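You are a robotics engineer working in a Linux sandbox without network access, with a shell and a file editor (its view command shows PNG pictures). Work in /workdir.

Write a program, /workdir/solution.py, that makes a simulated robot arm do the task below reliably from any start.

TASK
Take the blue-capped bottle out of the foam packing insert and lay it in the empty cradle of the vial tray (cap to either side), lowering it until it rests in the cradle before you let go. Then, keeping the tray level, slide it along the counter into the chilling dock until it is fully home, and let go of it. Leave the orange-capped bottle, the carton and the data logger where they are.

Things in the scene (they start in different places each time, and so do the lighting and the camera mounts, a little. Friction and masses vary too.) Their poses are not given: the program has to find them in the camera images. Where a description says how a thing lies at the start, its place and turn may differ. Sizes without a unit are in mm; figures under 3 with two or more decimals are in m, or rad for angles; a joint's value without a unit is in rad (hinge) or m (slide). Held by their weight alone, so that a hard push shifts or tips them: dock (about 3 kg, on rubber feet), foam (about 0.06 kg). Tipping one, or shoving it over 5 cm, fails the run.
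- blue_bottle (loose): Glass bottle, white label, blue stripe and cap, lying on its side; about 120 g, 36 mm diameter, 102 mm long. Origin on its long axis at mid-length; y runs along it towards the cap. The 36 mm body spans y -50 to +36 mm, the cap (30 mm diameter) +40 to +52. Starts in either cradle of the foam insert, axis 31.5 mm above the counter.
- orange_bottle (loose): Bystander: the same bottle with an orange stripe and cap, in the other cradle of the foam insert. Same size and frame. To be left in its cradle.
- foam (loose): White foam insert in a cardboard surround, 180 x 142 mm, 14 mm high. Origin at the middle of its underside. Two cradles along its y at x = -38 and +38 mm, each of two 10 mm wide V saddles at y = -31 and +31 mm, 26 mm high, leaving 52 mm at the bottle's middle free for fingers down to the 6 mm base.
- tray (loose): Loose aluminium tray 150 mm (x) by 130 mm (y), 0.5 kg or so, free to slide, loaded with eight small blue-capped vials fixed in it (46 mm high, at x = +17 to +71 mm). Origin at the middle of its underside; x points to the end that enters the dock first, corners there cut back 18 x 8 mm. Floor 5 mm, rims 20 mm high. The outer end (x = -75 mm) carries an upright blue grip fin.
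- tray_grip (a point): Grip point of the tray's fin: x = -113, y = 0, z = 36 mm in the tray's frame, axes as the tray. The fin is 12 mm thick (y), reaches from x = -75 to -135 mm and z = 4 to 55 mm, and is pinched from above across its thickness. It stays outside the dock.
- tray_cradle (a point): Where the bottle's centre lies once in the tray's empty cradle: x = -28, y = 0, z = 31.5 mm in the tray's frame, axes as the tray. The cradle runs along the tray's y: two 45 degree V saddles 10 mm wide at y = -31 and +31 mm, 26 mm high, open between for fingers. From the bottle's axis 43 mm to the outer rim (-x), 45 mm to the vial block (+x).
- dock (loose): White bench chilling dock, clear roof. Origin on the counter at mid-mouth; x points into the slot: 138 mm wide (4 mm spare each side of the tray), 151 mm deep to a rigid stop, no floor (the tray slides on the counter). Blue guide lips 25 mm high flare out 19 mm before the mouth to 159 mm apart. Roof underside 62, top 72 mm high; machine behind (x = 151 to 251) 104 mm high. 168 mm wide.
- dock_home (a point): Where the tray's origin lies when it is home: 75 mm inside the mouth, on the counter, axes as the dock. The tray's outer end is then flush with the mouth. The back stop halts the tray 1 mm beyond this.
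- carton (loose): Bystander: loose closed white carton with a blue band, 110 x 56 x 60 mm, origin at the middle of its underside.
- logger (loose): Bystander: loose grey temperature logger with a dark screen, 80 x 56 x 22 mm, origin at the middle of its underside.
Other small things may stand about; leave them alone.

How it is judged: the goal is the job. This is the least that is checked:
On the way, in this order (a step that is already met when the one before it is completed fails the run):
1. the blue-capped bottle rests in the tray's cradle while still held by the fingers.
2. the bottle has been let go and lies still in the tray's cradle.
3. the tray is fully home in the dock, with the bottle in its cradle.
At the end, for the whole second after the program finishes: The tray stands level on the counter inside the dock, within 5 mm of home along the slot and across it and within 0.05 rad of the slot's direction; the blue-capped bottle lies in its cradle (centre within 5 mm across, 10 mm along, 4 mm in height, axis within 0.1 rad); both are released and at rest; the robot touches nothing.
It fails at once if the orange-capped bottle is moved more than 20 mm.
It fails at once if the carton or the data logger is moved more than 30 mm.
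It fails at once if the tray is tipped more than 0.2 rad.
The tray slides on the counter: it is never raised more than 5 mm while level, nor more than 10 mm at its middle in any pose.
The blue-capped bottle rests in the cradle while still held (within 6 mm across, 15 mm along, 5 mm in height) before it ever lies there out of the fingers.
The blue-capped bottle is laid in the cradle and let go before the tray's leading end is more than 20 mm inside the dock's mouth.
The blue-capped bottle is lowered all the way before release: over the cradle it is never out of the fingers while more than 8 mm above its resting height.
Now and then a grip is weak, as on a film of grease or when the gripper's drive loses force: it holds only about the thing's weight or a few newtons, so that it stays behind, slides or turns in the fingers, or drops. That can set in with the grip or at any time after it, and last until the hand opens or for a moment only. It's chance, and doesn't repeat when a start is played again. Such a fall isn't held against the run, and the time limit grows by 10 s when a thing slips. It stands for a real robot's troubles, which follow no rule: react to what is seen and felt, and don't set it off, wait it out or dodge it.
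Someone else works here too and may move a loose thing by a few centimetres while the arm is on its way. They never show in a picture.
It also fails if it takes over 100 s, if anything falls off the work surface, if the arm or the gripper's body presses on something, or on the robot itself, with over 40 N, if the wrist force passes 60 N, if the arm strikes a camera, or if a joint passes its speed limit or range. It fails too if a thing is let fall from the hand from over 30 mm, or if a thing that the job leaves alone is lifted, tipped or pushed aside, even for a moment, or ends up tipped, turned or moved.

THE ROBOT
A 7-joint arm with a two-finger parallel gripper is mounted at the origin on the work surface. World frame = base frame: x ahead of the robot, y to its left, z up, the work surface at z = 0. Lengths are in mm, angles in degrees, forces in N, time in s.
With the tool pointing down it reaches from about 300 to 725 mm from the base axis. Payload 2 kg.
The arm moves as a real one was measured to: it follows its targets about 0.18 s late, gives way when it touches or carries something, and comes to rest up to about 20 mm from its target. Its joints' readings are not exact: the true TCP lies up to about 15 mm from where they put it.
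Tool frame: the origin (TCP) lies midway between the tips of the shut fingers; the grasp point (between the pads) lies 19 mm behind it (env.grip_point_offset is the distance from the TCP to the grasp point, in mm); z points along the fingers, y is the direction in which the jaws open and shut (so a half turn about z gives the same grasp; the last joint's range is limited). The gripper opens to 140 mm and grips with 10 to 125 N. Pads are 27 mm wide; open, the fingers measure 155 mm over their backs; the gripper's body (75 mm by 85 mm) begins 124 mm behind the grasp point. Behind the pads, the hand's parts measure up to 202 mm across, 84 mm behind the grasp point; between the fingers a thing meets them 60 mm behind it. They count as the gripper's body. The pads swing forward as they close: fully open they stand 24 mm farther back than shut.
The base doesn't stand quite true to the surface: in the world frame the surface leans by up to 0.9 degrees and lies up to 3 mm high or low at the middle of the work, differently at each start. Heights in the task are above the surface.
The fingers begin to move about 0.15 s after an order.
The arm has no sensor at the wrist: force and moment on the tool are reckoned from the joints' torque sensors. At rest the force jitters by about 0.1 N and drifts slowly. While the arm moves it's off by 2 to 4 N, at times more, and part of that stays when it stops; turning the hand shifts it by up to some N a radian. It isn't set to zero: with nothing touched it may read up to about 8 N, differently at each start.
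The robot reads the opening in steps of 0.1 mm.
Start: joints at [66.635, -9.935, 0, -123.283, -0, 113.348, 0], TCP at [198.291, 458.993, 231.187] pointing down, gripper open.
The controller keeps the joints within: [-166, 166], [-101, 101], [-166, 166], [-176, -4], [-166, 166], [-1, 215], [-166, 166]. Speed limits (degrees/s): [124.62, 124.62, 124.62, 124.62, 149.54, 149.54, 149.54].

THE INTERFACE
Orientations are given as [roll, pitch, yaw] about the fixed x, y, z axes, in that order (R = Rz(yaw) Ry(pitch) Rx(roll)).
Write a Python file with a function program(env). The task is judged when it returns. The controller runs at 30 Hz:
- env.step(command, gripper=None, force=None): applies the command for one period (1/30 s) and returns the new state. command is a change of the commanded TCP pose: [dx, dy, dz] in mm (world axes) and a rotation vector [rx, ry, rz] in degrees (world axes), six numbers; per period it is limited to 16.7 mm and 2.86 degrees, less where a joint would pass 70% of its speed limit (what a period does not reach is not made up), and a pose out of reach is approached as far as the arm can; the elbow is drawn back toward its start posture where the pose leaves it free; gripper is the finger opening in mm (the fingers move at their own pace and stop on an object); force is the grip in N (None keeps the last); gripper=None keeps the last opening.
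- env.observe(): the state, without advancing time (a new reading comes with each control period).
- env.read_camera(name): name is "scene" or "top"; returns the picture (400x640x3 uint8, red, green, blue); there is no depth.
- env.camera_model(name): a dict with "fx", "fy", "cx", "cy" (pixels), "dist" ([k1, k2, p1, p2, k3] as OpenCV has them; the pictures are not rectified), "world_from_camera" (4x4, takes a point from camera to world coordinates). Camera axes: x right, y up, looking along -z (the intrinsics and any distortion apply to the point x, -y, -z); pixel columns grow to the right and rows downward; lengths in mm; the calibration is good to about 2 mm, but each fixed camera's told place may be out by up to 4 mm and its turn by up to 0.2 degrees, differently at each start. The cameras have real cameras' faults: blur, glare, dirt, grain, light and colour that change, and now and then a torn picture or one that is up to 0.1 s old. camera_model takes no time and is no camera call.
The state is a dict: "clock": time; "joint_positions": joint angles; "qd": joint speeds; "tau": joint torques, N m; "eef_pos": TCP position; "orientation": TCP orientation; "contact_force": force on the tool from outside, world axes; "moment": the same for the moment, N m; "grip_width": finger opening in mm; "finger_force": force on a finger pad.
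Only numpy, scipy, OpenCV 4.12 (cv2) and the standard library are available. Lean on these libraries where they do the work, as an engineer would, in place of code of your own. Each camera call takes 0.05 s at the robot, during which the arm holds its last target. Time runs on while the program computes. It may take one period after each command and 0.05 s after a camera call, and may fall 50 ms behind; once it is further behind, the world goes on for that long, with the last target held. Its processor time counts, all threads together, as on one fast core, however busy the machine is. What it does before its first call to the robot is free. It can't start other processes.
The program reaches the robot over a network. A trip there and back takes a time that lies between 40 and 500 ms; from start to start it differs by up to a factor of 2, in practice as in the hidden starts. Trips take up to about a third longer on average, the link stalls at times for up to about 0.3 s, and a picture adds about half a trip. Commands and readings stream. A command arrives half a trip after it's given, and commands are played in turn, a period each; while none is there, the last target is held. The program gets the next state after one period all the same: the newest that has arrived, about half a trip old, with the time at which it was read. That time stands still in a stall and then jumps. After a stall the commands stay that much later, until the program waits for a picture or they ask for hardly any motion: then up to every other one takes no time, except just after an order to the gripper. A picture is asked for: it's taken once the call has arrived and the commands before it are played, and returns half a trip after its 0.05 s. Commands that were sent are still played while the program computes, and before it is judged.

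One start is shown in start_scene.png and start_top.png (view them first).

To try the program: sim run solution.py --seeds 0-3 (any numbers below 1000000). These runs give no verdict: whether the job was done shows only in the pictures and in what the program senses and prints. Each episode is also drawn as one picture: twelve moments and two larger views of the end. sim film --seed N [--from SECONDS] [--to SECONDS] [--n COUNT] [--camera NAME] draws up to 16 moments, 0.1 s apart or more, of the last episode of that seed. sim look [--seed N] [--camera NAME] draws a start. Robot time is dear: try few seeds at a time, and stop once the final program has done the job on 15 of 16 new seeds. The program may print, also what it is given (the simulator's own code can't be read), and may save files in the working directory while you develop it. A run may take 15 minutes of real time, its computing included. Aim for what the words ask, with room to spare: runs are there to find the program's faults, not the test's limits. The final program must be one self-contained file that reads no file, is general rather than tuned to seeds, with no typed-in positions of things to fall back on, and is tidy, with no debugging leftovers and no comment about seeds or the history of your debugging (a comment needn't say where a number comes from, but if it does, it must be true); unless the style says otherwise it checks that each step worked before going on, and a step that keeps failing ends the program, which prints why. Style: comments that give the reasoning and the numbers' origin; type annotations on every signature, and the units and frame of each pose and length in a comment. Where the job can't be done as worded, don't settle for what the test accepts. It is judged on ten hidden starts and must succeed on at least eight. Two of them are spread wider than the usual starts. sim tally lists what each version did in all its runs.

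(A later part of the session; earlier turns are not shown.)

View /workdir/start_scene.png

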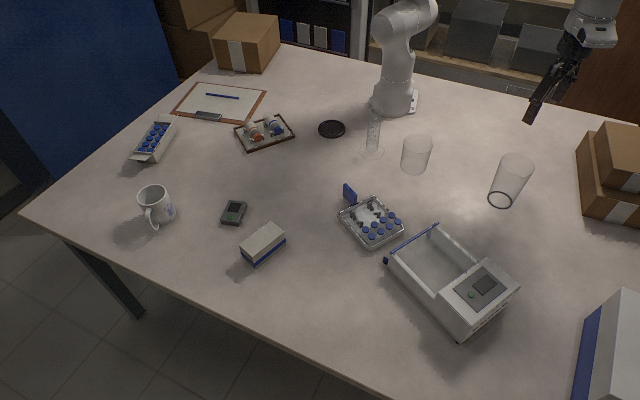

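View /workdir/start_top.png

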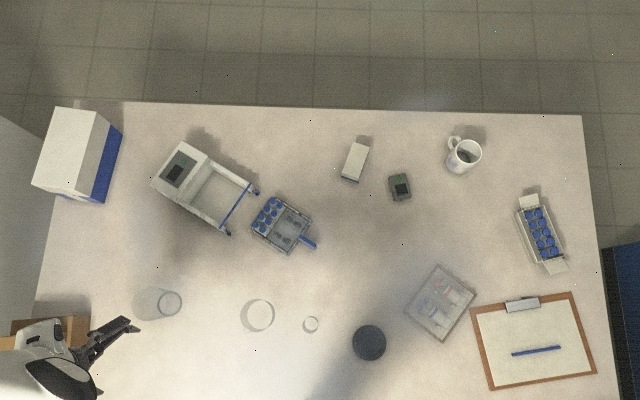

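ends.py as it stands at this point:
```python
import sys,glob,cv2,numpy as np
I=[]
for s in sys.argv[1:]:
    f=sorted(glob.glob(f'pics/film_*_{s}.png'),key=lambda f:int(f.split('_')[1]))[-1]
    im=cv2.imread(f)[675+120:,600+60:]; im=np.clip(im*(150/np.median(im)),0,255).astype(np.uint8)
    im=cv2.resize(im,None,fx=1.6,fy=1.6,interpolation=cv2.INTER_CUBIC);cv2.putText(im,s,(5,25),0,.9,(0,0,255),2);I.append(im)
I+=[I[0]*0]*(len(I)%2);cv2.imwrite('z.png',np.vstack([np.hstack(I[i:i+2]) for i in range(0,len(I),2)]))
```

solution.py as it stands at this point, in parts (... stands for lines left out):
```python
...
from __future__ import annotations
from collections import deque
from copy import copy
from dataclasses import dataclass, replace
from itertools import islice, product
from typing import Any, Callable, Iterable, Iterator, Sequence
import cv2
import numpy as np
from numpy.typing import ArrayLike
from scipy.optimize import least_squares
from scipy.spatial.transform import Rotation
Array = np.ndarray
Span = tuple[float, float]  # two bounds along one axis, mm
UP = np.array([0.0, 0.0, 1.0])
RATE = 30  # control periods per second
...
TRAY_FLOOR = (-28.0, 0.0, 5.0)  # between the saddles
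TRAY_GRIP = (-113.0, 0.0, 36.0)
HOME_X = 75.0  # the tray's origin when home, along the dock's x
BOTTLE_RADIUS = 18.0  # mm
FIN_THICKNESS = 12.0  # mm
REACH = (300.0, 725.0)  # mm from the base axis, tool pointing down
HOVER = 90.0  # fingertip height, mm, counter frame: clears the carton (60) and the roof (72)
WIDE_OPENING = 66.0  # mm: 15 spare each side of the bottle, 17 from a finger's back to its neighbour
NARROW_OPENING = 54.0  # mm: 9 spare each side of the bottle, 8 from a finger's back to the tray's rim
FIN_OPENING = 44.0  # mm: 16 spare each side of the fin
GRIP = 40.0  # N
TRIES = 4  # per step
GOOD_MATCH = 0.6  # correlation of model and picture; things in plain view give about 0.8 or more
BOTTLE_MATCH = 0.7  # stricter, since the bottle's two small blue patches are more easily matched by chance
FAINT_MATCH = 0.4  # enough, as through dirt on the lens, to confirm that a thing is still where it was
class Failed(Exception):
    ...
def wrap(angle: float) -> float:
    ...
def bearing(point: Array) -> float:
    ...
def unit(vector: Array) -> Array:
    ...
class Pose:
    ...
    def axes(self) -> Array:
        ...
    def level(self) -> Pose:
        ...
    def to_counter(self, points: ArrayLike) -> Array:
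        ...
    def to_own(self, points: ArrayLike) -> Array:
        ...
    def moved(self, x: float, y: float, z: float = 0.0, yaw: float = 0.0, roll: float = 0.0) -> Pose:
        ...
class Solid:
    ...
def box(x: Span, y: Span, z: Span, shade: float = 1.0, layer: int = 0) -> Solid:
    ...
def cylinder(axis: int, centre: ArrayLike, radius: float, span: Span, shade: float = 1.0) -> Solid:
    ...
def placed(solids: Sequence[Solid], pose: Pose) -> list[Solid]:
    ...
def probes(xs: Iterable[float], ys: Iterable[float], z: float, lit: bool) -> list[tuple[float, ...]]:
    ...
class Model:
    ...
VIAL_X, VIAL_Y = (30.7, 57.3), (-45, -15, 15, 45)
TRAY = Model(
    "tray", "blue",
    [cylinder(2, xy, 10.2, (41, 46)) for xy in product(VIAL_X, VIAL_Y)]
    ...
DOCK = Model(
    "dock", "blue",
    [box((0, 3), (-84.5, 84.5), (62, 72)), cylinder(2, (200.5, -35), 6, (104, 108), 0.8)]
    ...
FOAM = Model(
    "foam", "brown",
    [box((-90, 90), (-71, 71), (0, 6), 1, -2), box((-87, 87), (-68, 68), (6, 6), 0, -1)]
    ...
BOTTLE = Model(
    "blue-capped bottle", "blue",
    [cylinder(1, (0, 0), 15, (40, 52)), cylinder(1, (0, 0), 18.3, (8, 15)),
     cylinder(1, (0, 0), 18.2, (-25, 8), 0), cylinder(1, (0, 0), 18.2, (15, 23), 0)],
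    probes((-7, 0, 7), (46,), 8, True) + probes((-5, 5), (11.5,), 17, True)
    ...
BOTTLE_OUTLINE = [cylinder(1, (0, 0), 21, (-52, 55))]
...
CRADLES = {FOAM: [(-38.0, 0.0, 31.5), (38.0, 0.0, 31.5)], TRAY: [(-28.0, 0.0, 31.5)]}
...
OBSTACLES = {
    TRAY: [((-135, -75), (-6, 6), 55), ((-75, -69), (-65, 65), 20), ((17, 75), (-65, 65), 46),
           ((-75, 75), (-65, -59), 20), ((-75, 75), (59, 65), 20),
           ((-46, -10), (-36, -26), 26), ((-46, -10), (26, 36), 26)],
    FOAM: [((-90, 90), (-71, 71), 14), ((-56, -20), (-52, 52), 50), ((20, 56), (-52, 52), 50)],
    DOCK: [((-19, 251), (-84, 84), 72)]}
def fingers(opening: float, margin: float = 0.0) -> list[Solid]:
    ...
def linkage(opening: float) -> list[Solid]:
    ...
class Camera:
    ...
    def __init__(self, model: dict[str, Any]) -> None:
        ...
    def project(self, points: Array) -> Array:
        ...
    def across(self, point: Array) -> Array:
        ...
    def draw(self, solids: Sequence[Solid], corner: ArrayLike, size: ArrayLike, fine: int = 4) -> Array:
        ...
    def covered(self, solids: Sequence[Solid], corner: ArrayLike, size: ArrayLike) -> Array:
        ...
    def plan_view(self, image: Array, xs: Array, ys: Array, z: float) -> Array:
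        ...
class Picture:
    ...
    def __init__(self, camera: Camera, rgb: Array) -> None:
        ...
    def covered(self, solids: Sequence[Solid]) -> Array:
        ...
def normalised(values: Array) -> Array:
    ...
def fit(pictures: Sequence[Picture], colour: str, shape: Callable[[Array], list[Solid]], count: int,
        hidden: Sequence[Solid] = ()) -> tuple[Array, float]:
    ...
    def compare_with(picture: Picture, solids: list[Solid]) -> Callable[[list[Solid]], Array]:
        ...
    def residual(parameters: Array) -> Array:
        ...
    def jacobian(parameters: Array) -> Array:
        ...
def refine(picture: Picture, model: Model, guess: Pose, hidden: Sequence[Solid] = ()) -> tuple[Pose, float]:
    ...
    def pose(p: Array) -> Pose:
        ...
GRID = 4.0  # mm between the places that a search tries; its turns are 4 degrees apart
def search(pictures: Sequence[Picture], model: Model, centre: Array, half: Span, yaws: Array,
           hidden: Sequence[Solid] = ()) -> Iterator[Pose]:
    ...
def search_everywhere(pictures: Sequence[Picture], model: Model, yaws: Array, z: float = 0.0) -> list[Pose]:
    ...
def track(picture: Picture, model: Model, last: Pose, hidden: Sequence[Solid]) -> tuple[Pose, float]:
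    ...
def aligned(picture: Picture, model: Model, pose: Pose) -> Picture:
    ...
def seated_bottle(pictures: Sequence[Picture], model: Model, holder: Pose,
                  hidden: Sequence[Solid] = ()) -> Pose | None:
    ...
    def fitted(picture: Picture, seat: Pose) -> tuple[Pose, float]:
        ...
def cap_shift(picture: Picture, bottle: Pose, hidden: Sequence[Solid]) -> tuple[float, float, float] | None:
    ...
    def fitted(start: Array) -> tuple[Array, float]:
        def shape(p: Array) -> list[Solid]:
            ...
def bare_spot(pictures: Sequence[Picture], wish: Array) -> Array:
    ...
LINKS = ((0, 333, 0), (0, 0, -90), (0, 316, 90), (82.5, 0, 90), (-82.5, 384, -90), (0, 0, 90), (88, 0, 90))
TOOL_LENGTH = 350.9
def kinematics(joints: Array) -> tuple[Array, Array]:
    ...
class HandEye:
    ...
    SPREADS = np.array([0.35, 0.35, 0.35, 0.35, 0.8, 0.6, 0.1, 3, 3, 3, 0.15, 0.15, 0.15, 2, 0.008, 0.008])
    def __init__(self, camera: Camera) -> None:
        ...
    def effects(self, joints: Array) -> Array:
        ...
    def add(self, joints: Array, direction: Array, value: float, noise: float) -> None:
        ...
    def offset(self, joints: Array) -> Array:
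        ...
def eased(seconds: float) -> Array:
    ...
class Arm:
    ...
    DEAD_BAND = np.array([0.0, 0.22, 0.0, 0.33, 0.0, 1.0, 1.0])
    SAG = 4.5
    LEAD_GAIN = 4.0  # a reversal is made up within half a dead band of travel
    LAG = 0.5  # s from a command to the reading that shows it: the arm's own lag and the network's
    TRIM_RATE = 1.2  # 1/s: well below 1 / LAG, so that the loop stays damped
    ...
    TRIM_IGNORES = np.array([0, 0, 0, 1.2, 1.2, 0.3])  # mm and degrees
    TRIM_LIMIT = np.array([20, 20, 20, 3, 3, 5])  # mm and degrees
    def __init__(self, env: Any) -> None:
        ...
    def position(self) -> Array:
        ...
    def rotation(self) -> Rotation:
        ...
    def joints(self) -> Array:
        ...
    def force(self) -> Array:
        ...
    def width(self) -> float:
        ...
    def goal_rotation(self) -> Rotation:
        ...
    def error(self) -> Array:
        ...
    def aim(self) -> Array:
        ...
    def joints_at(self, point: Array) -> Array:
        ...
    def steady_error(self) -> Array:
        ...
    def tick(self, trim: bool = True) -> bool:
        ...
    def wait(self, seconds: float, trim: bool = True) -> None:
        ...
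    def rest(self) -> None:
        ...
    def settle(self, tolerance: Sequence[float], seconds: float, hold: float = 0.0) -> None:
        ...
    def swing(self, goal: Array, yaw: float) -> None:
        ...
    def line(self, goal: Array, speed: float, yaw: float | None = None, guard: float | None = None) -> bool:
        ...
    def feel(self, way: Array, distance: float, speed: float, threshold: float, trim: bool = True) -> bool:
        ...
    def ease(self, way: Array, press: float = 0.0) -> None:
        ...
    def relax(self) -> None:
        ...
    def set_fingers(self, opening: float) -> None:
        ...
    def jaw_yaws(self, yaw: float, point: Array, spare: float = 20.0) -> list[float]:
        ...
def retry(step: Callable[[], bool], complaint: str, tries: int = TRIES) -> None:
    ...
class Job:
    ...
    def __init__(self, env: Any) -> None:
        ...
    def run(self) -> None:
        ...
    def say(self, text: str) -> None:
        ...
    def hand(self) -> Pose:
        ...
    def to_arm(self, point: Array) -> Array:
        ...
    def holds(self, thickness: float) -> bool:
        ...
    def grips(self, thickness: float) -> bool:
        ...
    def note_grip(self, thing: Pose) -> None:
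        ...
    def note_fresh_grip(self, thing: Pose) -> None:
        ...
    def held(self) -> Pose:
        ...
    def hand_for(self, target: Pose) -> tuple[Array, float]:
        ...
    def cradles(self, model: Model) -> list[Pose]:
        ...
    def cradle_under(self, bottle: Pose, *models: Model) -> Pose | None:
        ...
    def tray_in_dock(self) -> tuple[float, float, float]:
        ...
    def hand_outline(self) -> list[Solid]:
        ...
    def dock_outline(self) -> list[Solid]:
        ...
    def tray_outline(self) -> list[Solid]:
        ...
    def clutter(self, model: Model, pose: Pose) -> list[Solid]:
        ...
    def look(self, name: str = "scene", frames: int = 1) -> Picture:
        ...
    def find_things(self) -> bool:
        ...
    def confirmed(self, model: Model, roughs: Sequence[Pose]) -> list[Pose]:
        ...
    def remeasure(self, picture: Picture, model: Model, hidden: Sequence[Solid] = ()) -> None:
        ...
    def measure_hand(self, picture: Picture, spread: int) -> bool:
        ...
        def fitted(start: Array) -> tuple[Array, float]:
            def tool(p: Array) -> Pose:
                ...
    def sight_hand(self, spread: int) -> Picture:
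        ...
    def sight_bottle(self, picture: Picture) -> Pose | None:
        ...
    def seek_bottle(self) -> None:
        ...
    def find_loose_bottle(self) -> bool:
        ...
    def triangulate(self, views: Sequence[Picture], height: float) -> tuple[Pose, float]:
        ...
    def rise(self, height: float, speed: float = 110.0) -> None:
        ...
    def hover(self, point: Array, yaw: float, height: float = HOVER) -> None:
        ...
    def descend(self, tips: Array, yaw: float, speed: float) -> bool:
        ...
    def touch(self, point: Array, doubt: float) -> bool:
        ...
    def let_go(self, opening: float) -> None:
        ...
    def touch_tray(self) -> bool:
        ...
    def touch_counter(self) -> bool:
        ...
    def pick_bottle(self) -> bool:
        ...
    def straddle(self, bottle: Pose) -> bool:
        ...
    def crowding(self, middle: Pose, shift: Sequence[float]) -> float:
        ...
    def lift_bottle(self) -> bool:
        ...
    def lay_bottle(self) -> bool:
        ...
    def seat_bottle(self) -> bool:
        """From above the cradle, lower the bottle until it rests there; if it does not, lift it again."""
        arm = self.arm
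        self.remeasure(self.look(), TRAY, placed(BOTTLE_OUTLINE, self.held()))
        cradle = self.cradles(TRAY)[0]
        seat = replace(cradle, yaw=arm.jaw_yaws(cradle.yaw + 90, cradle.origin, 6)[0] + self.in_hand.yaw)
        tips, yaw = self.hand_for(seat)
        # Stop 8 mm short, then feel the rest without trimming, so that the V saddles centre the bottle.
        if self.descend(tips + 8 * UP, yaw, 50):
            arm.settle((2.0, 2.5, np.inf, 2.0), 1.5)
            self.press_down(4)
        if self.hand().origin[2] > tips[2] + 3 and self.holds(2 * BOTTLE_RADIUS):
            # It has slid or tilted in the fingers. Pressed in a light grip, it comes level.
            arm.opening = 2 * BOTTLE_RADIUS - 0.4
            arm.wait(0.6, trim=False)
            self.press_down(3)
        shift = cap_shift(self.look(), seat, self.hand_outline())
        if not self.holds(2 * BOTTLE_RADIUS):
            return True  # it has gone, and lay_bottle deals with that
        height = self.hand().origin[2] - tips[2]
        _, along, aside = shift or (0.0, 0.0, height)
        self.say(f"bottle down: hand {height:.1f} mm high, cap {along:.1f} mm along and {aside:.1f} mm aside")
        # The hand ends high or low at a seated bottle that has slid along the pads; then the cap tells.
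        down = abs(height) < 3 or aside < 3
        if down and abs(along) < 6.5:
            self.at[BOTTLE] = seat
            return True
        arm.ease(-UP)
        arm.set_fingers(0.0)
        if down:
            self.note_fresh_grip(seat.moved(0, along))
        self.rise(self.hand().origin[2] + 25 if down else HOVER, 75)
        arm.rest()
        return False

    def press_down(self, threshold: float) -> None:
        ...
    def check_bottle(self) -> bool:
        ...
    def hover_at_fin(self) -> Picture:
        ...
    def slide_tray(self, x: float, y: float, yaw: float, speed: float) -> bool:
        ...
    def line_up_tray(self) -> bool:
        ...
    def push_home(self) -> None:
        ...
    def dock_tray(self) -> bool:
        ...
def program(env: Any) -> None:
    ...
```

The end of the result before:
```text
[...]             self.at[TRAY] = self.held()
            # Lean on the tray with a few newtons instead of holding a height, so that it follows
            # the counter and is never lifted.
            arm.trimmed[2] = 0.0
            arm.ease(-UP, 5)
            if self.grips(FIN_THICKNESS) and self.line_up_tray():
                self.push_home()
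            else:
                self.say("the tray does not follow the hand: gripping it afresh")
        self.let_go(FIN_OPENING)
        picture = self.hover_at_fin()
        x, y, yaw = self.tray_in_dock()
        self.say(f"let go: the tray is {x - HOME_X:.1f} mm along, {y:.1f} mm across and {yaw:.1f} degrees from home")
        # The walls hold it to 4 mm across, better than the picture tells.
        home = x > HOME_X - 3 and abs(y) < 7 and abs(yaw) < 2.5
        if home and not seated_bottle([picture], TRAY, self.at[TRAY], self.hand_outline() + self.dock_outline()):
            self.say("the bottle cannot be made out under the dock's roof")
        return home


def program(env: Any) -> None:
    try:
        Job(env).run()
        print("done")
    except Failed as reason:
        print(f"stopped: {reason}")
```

```bash
cd /workdir && md5sum solution.py; sim run solution.py --seeds 200-205 | grep -v "drawn\|printed\| degrees$"; python3 ends.py 200 201 202 203 204 205; sim tally | tail -1
```

View /workdir/z.png

```text
3822619fc23f2275395add6677c7ad9e  solution.py
seed 200: ran (51.06 s, 2.12 s of it while the program computed)
  peaks (forces smoothed over 0.04 s; joint_speed as a share of its limit): {'wrist_N': 8.27, 'joint_speed': 0.65}
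     16.0 s  the fingertips are [-4.4  4.6 -3.7] mm from their reading
     24.7 s  bottle lifted
     32.4 s  bottle down: hand 1.3 mm high, cap 0.3 mm along and 1.0 mm aside
     36.1 s  the bottle lies [0.  0.4 0. ] mm from the cradle's middle
     41.6 s  lined up: -112.6, -5.7 mm, -1.7 degrees in the dock's frame
     49.4 s  let go: the tray is 0.1 mm along, 0.2 mm across and -0.5 degrees from home
    done
seed 201: ran (51.78 s, 2.35 s of it while the program computed)
  peaks (forces smoothed over 0.04 s; joint_speed as a share of its limit): {'wrist_N': 9.15, 'joint_speed': 0.64}
     16.4 s  the fingertips are [-2.4  8.   0.7] mm from their reading
     26.4 s  bottle lifted
     33.2 s  bottle down: hand 1.2 mm high, cap 1.4 mm along and 0.5 mm aside
     36.9 s  the bottle lies [ 0.  -1.4  0. ] mm from the cradle's middle
     42.2 s  lined up: -109.0, -5.8 mm, -1.7 degrees in the dock's frame
     50.2 s  let go: the tray is -0.3 mm along, 0.2 mm across and -0.4 degrees from home
    done
seed 202: ran (55.98 s, 3.29 s of it while the program computed)
  peaks (forces smoothed over 0.04 s; joint_speed as a share of its limit): {'wrist_N': 8.99, 'joint_speed': 0.61}
     17.8 s  the fingertips are [ 0.3  6.1 -0.4] mm from their reading
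     26.6 s  bottle lifted
     35.5 s  bottle down: hand 1.3 mm high, cap 1.4 mm along and 1.5 mm aside
     39.2 s  the bottle lies [ 0.  -0.7  0. ] mm from the cradle's middle
     44.7 s  lined up: -113.2, -12.6 mm, -2.0 degrees in the dock's frame
     46.0 s  lined up: -107.8, -2.3 mm, -0.5 degrees in the dock's frame
     54.3 s  let go: the tray is -0.8 mm along, 1.3 mm across and -0.5 degrees from home
    done
seed 203: ran (69.36 s, 4.53 s of it while the program computed)
  peaks (forces smoothed over 0.04 s; joint_speed as a share of its limit): {'wrist_N': 12.14, 'joint_speed': 0.64}
     18.1 s  the fingertips are [-3.   1.6 -4.3] mm from their reading
     26.5 s  bottle lifted
     33.9 s  bottle down: hand 1.1 mm high, cap 7.1 mm along and 0.8 mm aside
     39.8 s  bottle down: hand -0.2 mm high, cap 0.0 mm along and -0.2 mm aside
     48.7 s  the bottle is at [493. 182.  32.] mm
     48.7 s  the bottle lies [0.  6.4 0. ] mm from the cradle's middle
     59.1 s  lined up: -108.2, -2.8 mm, -0.9 degrees in the dock's frame
     67.7 s  let go: the tray is -1.2 mm along, -0.6 mm across and -0.7 degrees from home
    done
seed 204: ran (55.75 s, 2.88 s of it while the program computed)
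  peaks (forces smoothed over 0.04 s; joint_speed as a share of its limit): {'wrist_N': 12.16, 'joint_speed': 0.63}
     17.4 s  the fingertips are [-6.8  6.  -5.6] mm from their reading
     27.3 s  bottle lifted
     35.6 s  bottle down: hand 1.1 mm high, cap -0.1 mm along and 1.2 mm aside
     39.5 s  the bottle lies [-0.   0.2  0. ] mm from the cradle's middle
     45.5 s  lined up: -114.7, -5.0 mm, -1.3 degrees in the dock's frame
     54.1 s  let go: the tray is -0.2 mm along, 1.0 mm across and -0.7 degrees from home
    done
seed 205: ran (55.8 s, 3.01 s of it while the program computed)
  peaks (forces smoothed over 0.04 s; joint_speed as a share of its limit): {'wrist_N': 11.89, 'joint_speed': 0.65}
     16.7 s  the fingertips are [-10.    4.8  -2.4] mm from their reading
     26.2 s  bottle lifted
     34.8 s  bottle down: hand -0.8 mm high, cap 3.2 mm along and 1.9 mm aside
     39.0 s  the bottle lies [ 0.  -2.1  0. ] mm from the cradle's middle
     45.4 s  lined up: -119.8, -1.2 mm, -0.4 degrees in the dock's frame
     54.2 s  let go: the tray is 0.1 mm along, -0.8 mm across and -0.7 degrees from home
    done
6 run
version 24, solution.py as it stands: 6 runs, on seeds 200-205; peak wrist force 12 N, highest fall 0 mm, largest shift of a thing to be left alone 5 mm
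```

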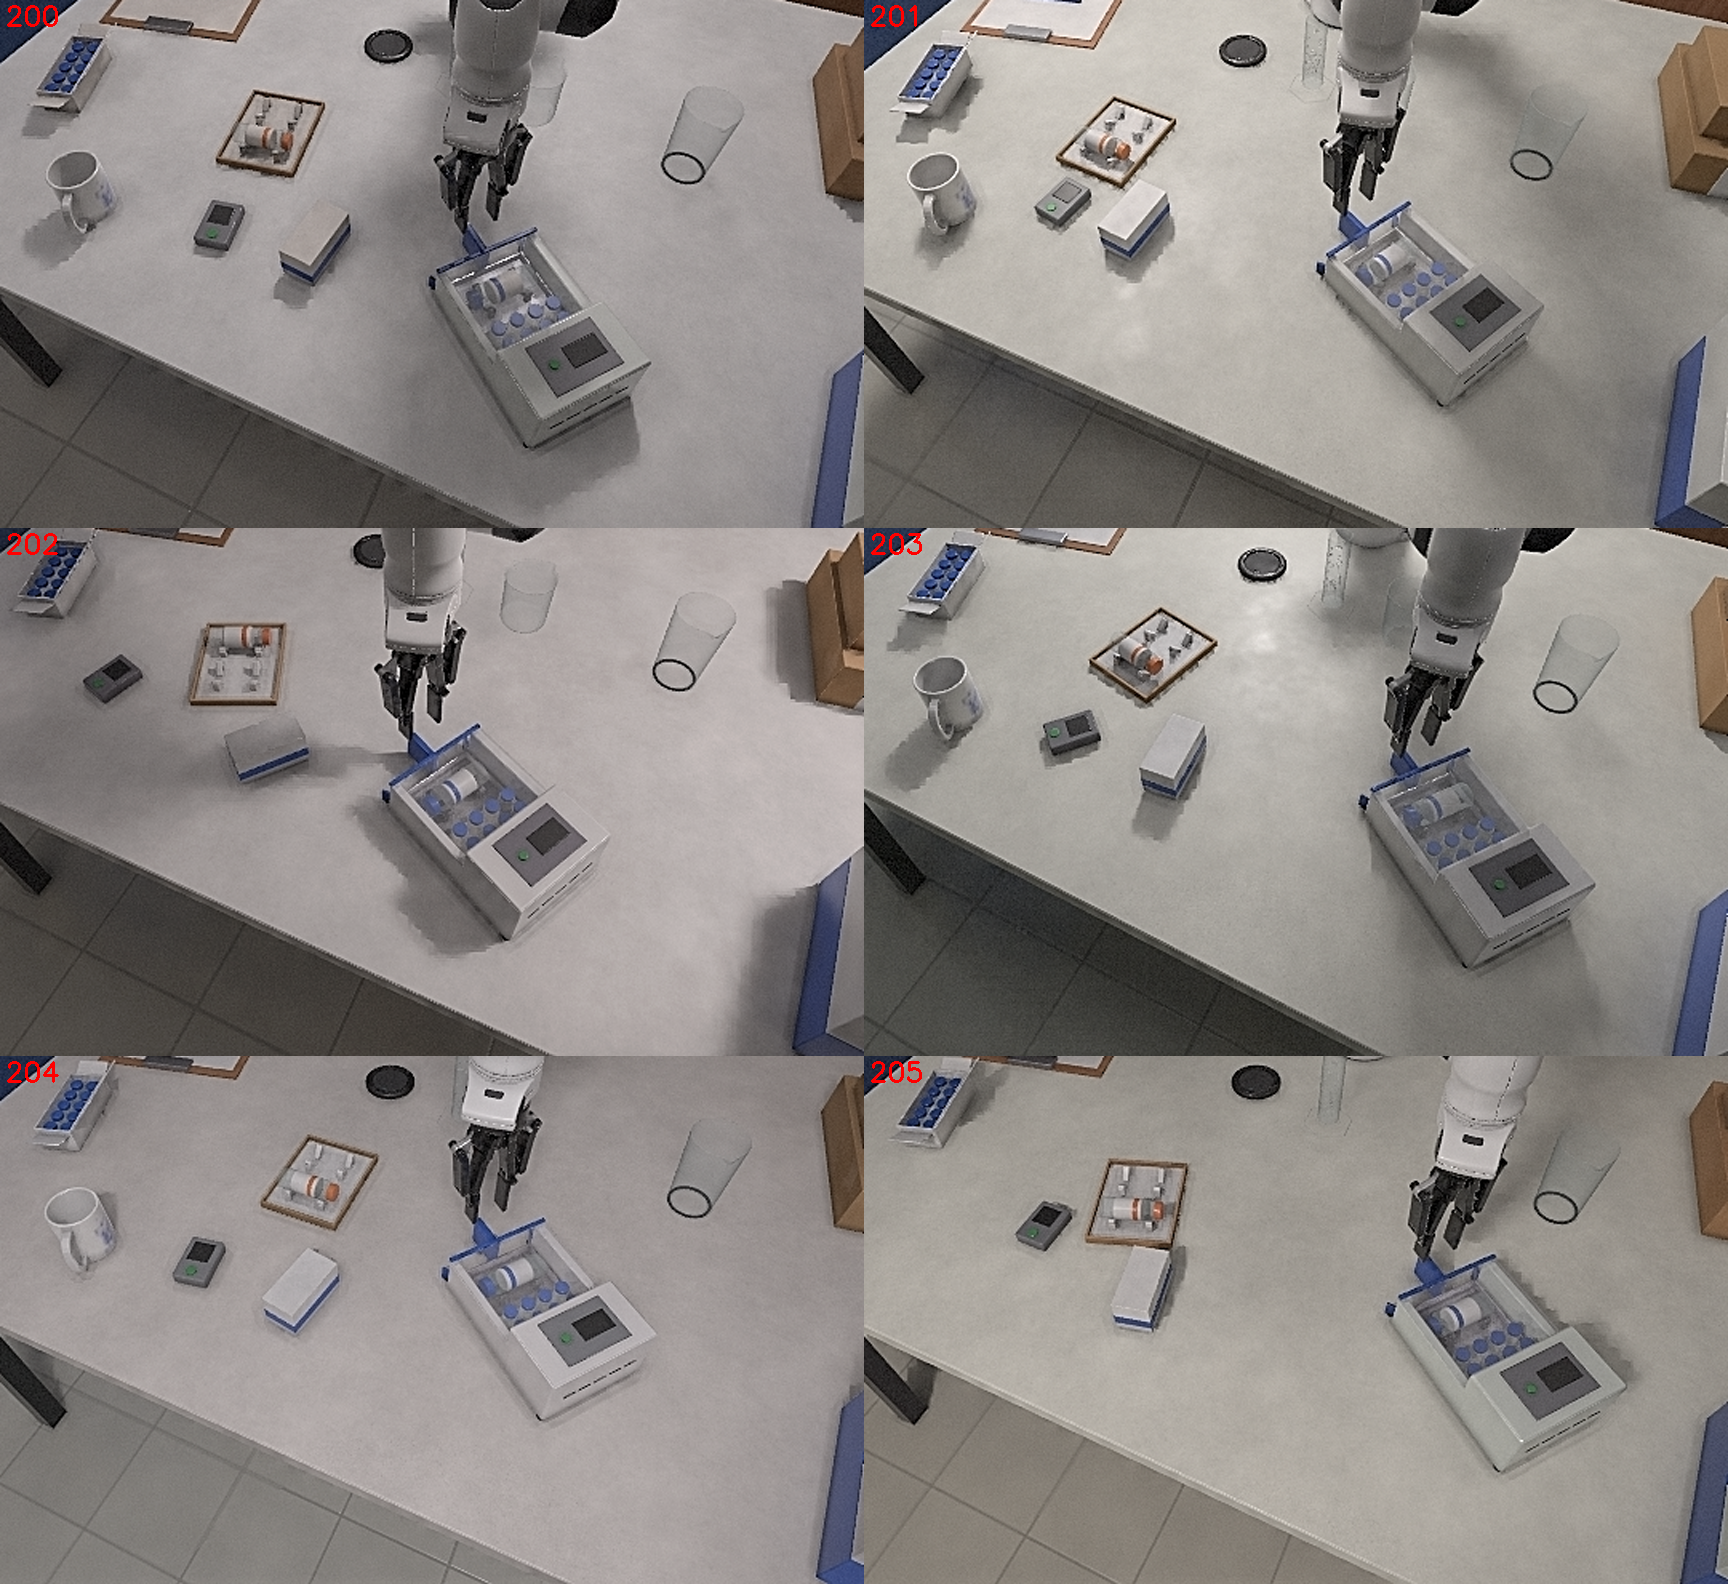

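```bash
cd /workdir && export OMP_NUM_THREADS=1; cat > fs2.py <<'E'
import solution as S, numpy as np, pickle, sys
np.set_printoptions(precision=1,suppress=True)
for k in sys.argv[1:]:
    log,pics,ms,mt=pickle.load(open(f'd/run{k}.pkl','rb'));cam=S.Camera(ms)
    sc=[p for p in pics if p[0]=='scene'];at=[p[3] for p in pics if 'foam' in p[3]][0]
    F=S.Pose(*at['foam']);B=S.Pose(*at['blue-capped bottle'])
    hid=lambda P:[s for c in S.CRADLES[S.FOAM] for s in S.placed(S.BOTTLE_OUTLINE,P.moved(*c))]
    a=S.refine(S.Picture(cam,np.median([p[1] for p in sc[:3]],0).astype(np.uint8)),S.FOAM,F,hid(F))[0]
    b=S.refine(S.Picture(cam,np.median([p[1] for p in sc[-3:]],0).astype(np.uint8)),S.FOAM,a,hid(a))[0]
    i=next(i for i,l in enumerate(log) if l[4]==0 and log[i-1][4]==66 and i>10)
    n=next(n for n in range(i,len(log)) if log[n][0]['grip_width']<35)
    Fo=lambda n:np.mean([l[0]['contact_force'] for l in log[n:n+3]],0)@a.axes
    Po=lambda n:log[n][0]['eef_pos']@a.axes
    err=(log[n-4][1]-log[n-4][0]['eef_pos'])@a.axes
    up=next(m for m in range(n,len(log)) if log[m][0]['eef_pos'][2]>log[n][0]['eef_pos'][2]+8)
    print(k,'foam moved',a.to_own(b.origin)[:2],round(b.yaw-a.yaw,1),'yaw',round(a.yaw),'side',round(a.to_own(B.origin)[0]),'err',err,'dF',Fo(n+2)-Fo(n-8),'hand moved on grip',Po(n+4)-Po(n-6),'on lift',Po(up)-Po(n+4))
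E
python3 fs2.py 14 15 16 17 19 20 21 22 23 24 27
```

```text
14 foam moved [0. 0.] 0.0 yaw 166 side -38 err [-0.3  0.1 -0.1] dF [ 0.4 -0.4  0.2] hand moved on grip [-0.2 -0.   0.4] on lift [ 1.4 -0.8  9.1]
15 foam moved [ 2.1 -0.2] -0.5 yaw 5 side -38 err [-0.9 -0.2  1.1] dF [ 0.5 -0.5 -1.4] hand moved on grip [ 1.4 -0.8  1.2] on lift [-0.9  0.7  8.7]
16 foam moved [2.8 0.1] -1.0 yaw 6 side 38 err [-0.7  0.4  1.4] dF [ 0.4  0.4 -1.2] hand moved on grip [-0.3 -0.   0.7] on lift [-0.7  1.2  8.6]
17 foam moved [0. 0.] 0.0 yaw 2 side 38 err [-0.  -0.3  0.7] dF [ 0.5 -0.  -0.4] hand moved on grip [-0.   0.2  0.6] on lift [-1.2  0.9  9.3]
19 foam moved [-0.1  0.3] -1.6 yaw 8 side 38 err [ 0.7 -0.6 -0.4] dF [-0.2 -0.1 -1.1] hand moved on grip [ 0.4 -0.1  0.6] on lift [-1.3  1.3  9.5]
20 foam moved [ 0.  -0.3] -0.3 yaw 14 side -38 err [-0.5 -0.   1.9] dF [-0.1 -0.3 -1.1] hand moved on grip [-0.1  0.2  0.4] on lift [-1.3  1.2 11.8]
21 foam moved [0. 0.] 0.0 yaw 171 side -38 err [0.2 0.2 0.2] dF [-0.7 -1.1 -0.3] hand moved on grip [ 0.1 -0.1  0.8] on lift [ 1.1 -0.8 10.1]
22 foam moved [-0.6  0.1] -0.5 yaw 171 side 38 err [-0.   0.1  0.5] dF [ 0.9 -0.2 -1.2] hand moved on grip [ 0.5 -0.2  0.7] on lift [ 0.4 -0.9  8.5]
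23 foam moved [-3.  -0.2] -0.9 yaw 153 side -38 err [-0.   0.2  0.4] dF [1.1 0.3 3.6] hand moved on grip [-0.1  0.  -0. ] on lift [-1.1 -0.2  8.6]
24 foam moved [-1.2 -0. ] -0.5 yaw 171 side 38 err [-0.1  0.2  0.4] dF [-0.3  0.5 -0.9] hand moved on grip [ 0.4 -0.2  0.7] on lift [ 0.7 -0.9  9.9]
27 foam moved [0.1 0.1] 0.6 yaw 174 side -38 err [ 0.7  0.7 -0.5] dF [ 0.8 -0.4  1.3] hand moved on grip [-0.5  0.   0.3] on lift [-2.   0.3 10.8]
```

```bash
cd /workdir && python3 - <<'E'
s=open('solution.py').read()
a='''        if down:
            self.note_fresh_grip(seat.moved(0, along))
'''
b='''        if down:  # the bottle may have slid, or the cap be poorly seen: believe half of it
            self.note_fresh_grip(seat.moved(0, along / 2))
'''
assert s.count(a)==1
open('solution.py','w').write(s.replace(a,b))
E
md5sum solution.py; sim run solution.py --seeds 300-305 | grep -v "drawn\|printed\| degrees$"; python3 ends.py 300 301 302 303 304 305; sim tally | tail -1
```

View /workdir/z.png

```text
eca92c3a5a7470e28ffb5c8e666fd274  solution.py
seed 300: ran (53.19 s, 3.12 s of it while the program computed)
  peaks (forces smoothed over 0.04 s; joint_speed as a share of its limit): {'wrist_N': 12.4, 'joint_speed': 0.64}
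     16.3 s  the fingertips are [ 1.   5.2 -0.6] mm from their reading
     24.2 s  bottle lifted
     32.1 s  bottle down: hand 0.8 mm high, cap -2.2 mm along and 0.2 mm aside
     36.2 s  the bottle lies [-0.   2.3  0. ] mm from the cradle's middle
     42.6 s  lined up: -108.7, -1.2 mm, -1.4 degrees in the dock's frame
     51.5 s  let go: the tray is -1.1 mm along, 0.3 mm across and -1.1 degrees from home
    done
seed 301: ran (12.41 s, 6.31 s of it while the program computed)
  peaks (forces smoothed over 0.04 s; joint_speed as a share of its limit): {'wrist_N': 0.34, 'joint_speed': 0.0}
    stopped: the tray, the dock, the foam and the bottle cannot all be seen
seed 302: ran (54.88 s, 2.67 s of it while the program computed)
  peaks (forces smoothed over 0.04 s; joint_speed as a share of its limit): {'wrist_N': 8.54, 'joint_speed': 0.63}
     17.6 s  the fingertips are [ 0.1  8.  -0.6] mm from their reading
     26.6 s  bottle lifted
     33.8 s  bottle down: hand 0.9 mm high, cap 3.4 mm along and 0.1 mm aside
     37.9 s  the bottle lies [ 0.  -2.6  0. ] mm from the cradle's middle
     43.5 s  lined up: -110.0, -11.2 mm, -2.0 degrees in the dock's frame
     44.7 s  lined up: -107.3, -0.9 mm, 0.2 degrees in the dock's frame
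     53.3 s  let go: the tray is -0.6 mm along, 0.2 mm across and -0.7 degrees from home
    done
seed 303: ran (53.51 s, 3.11 s of it while the program computed)
  peaks (forces smoothed over 0.04 s; joint_speed as a share of its limit): {'wrist_N': 8.1, 'joint_speed': 0.62}
     17.4 s  the fingertips are [-5.   0.1 -1.2] mm from their reading
     24.8 s  bottle lifted
     31.9 s  bottle down: hand -0.3 mm high, cap -0.1 mm along and 0.9 mm aside
     35.7 s  the bottle lies [0.  0.7 0. ] mm from the cradle's middle
     41.8 s  lined up: -114.3, -13.3 mm, -2.6 degrees in the dock's frame
     43.2 s  lined up: -108.5, -1.4 mm, -0.3 degrees in the dock's frame
     52.0 s  let go: the tray is -0.4 mm along, 0.4 mm across and -0.5 degrees from home
    done
seed 304: ran (56.34 s, 2.68 s of it while the program computed)
  peaks (forces smoothed over 0.04 s; joint_speed as a share of its limit): {'wrist_N': 10.84, 'joint_speed': 0.58}
     19.7 s  the fingertips are [-1.5 -0.6 -1.5] mm from their reading
     28.9 s  bottle lifted
     36.5 s  bottle down: hand -0.1 mm high, cap -0.1 mm along and 1.1 mm aside
     40.2 s  the bottle lies [-0.   0.1  0. ] mm from the cradle's middle
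     46.4 s  lined up: -121.0, 2.2 mm, -0.4 degrees in the dock's frame
     54.7 s  let go: the tray is 0.0 mm along, -1.2 mm across and -1.2 degrees from home
    done
seed 305: ran (52.8 s, 2.72 s of it while the program computed)
  peaks (forces smoothed over 0.04 s; joint_speed as a share of its limit): {'wrist_N': 13.4, 'joint_speed': 0.64}
     17.1 s  the fingertips are [-3.   8.4 -0.3] mm from their reading
     25.2 s  bottle lifted
     32.9 s  bottle down: hand 1.1 mm high, cap 2.8 mm along and 0.2 mm aside
     36.7 s  the bottle lies [ 0.  -1.6  0. ] mm from the cradle's middle
     42.9 s  lined up: -106.4, -5.2 mm, -1.1 degrees in the dock's frame
     51.1 s  let go: the tray is -0.1 mm along, -0.4 mm across and -0.6 degrees from home
    done
6 run
version 25, solution.py as it stands: 6 runs, on seeds 300-305; peak wrist force 13 N, highest fall 0 mm, largest shift of a thing to be left alone 3 mm
```

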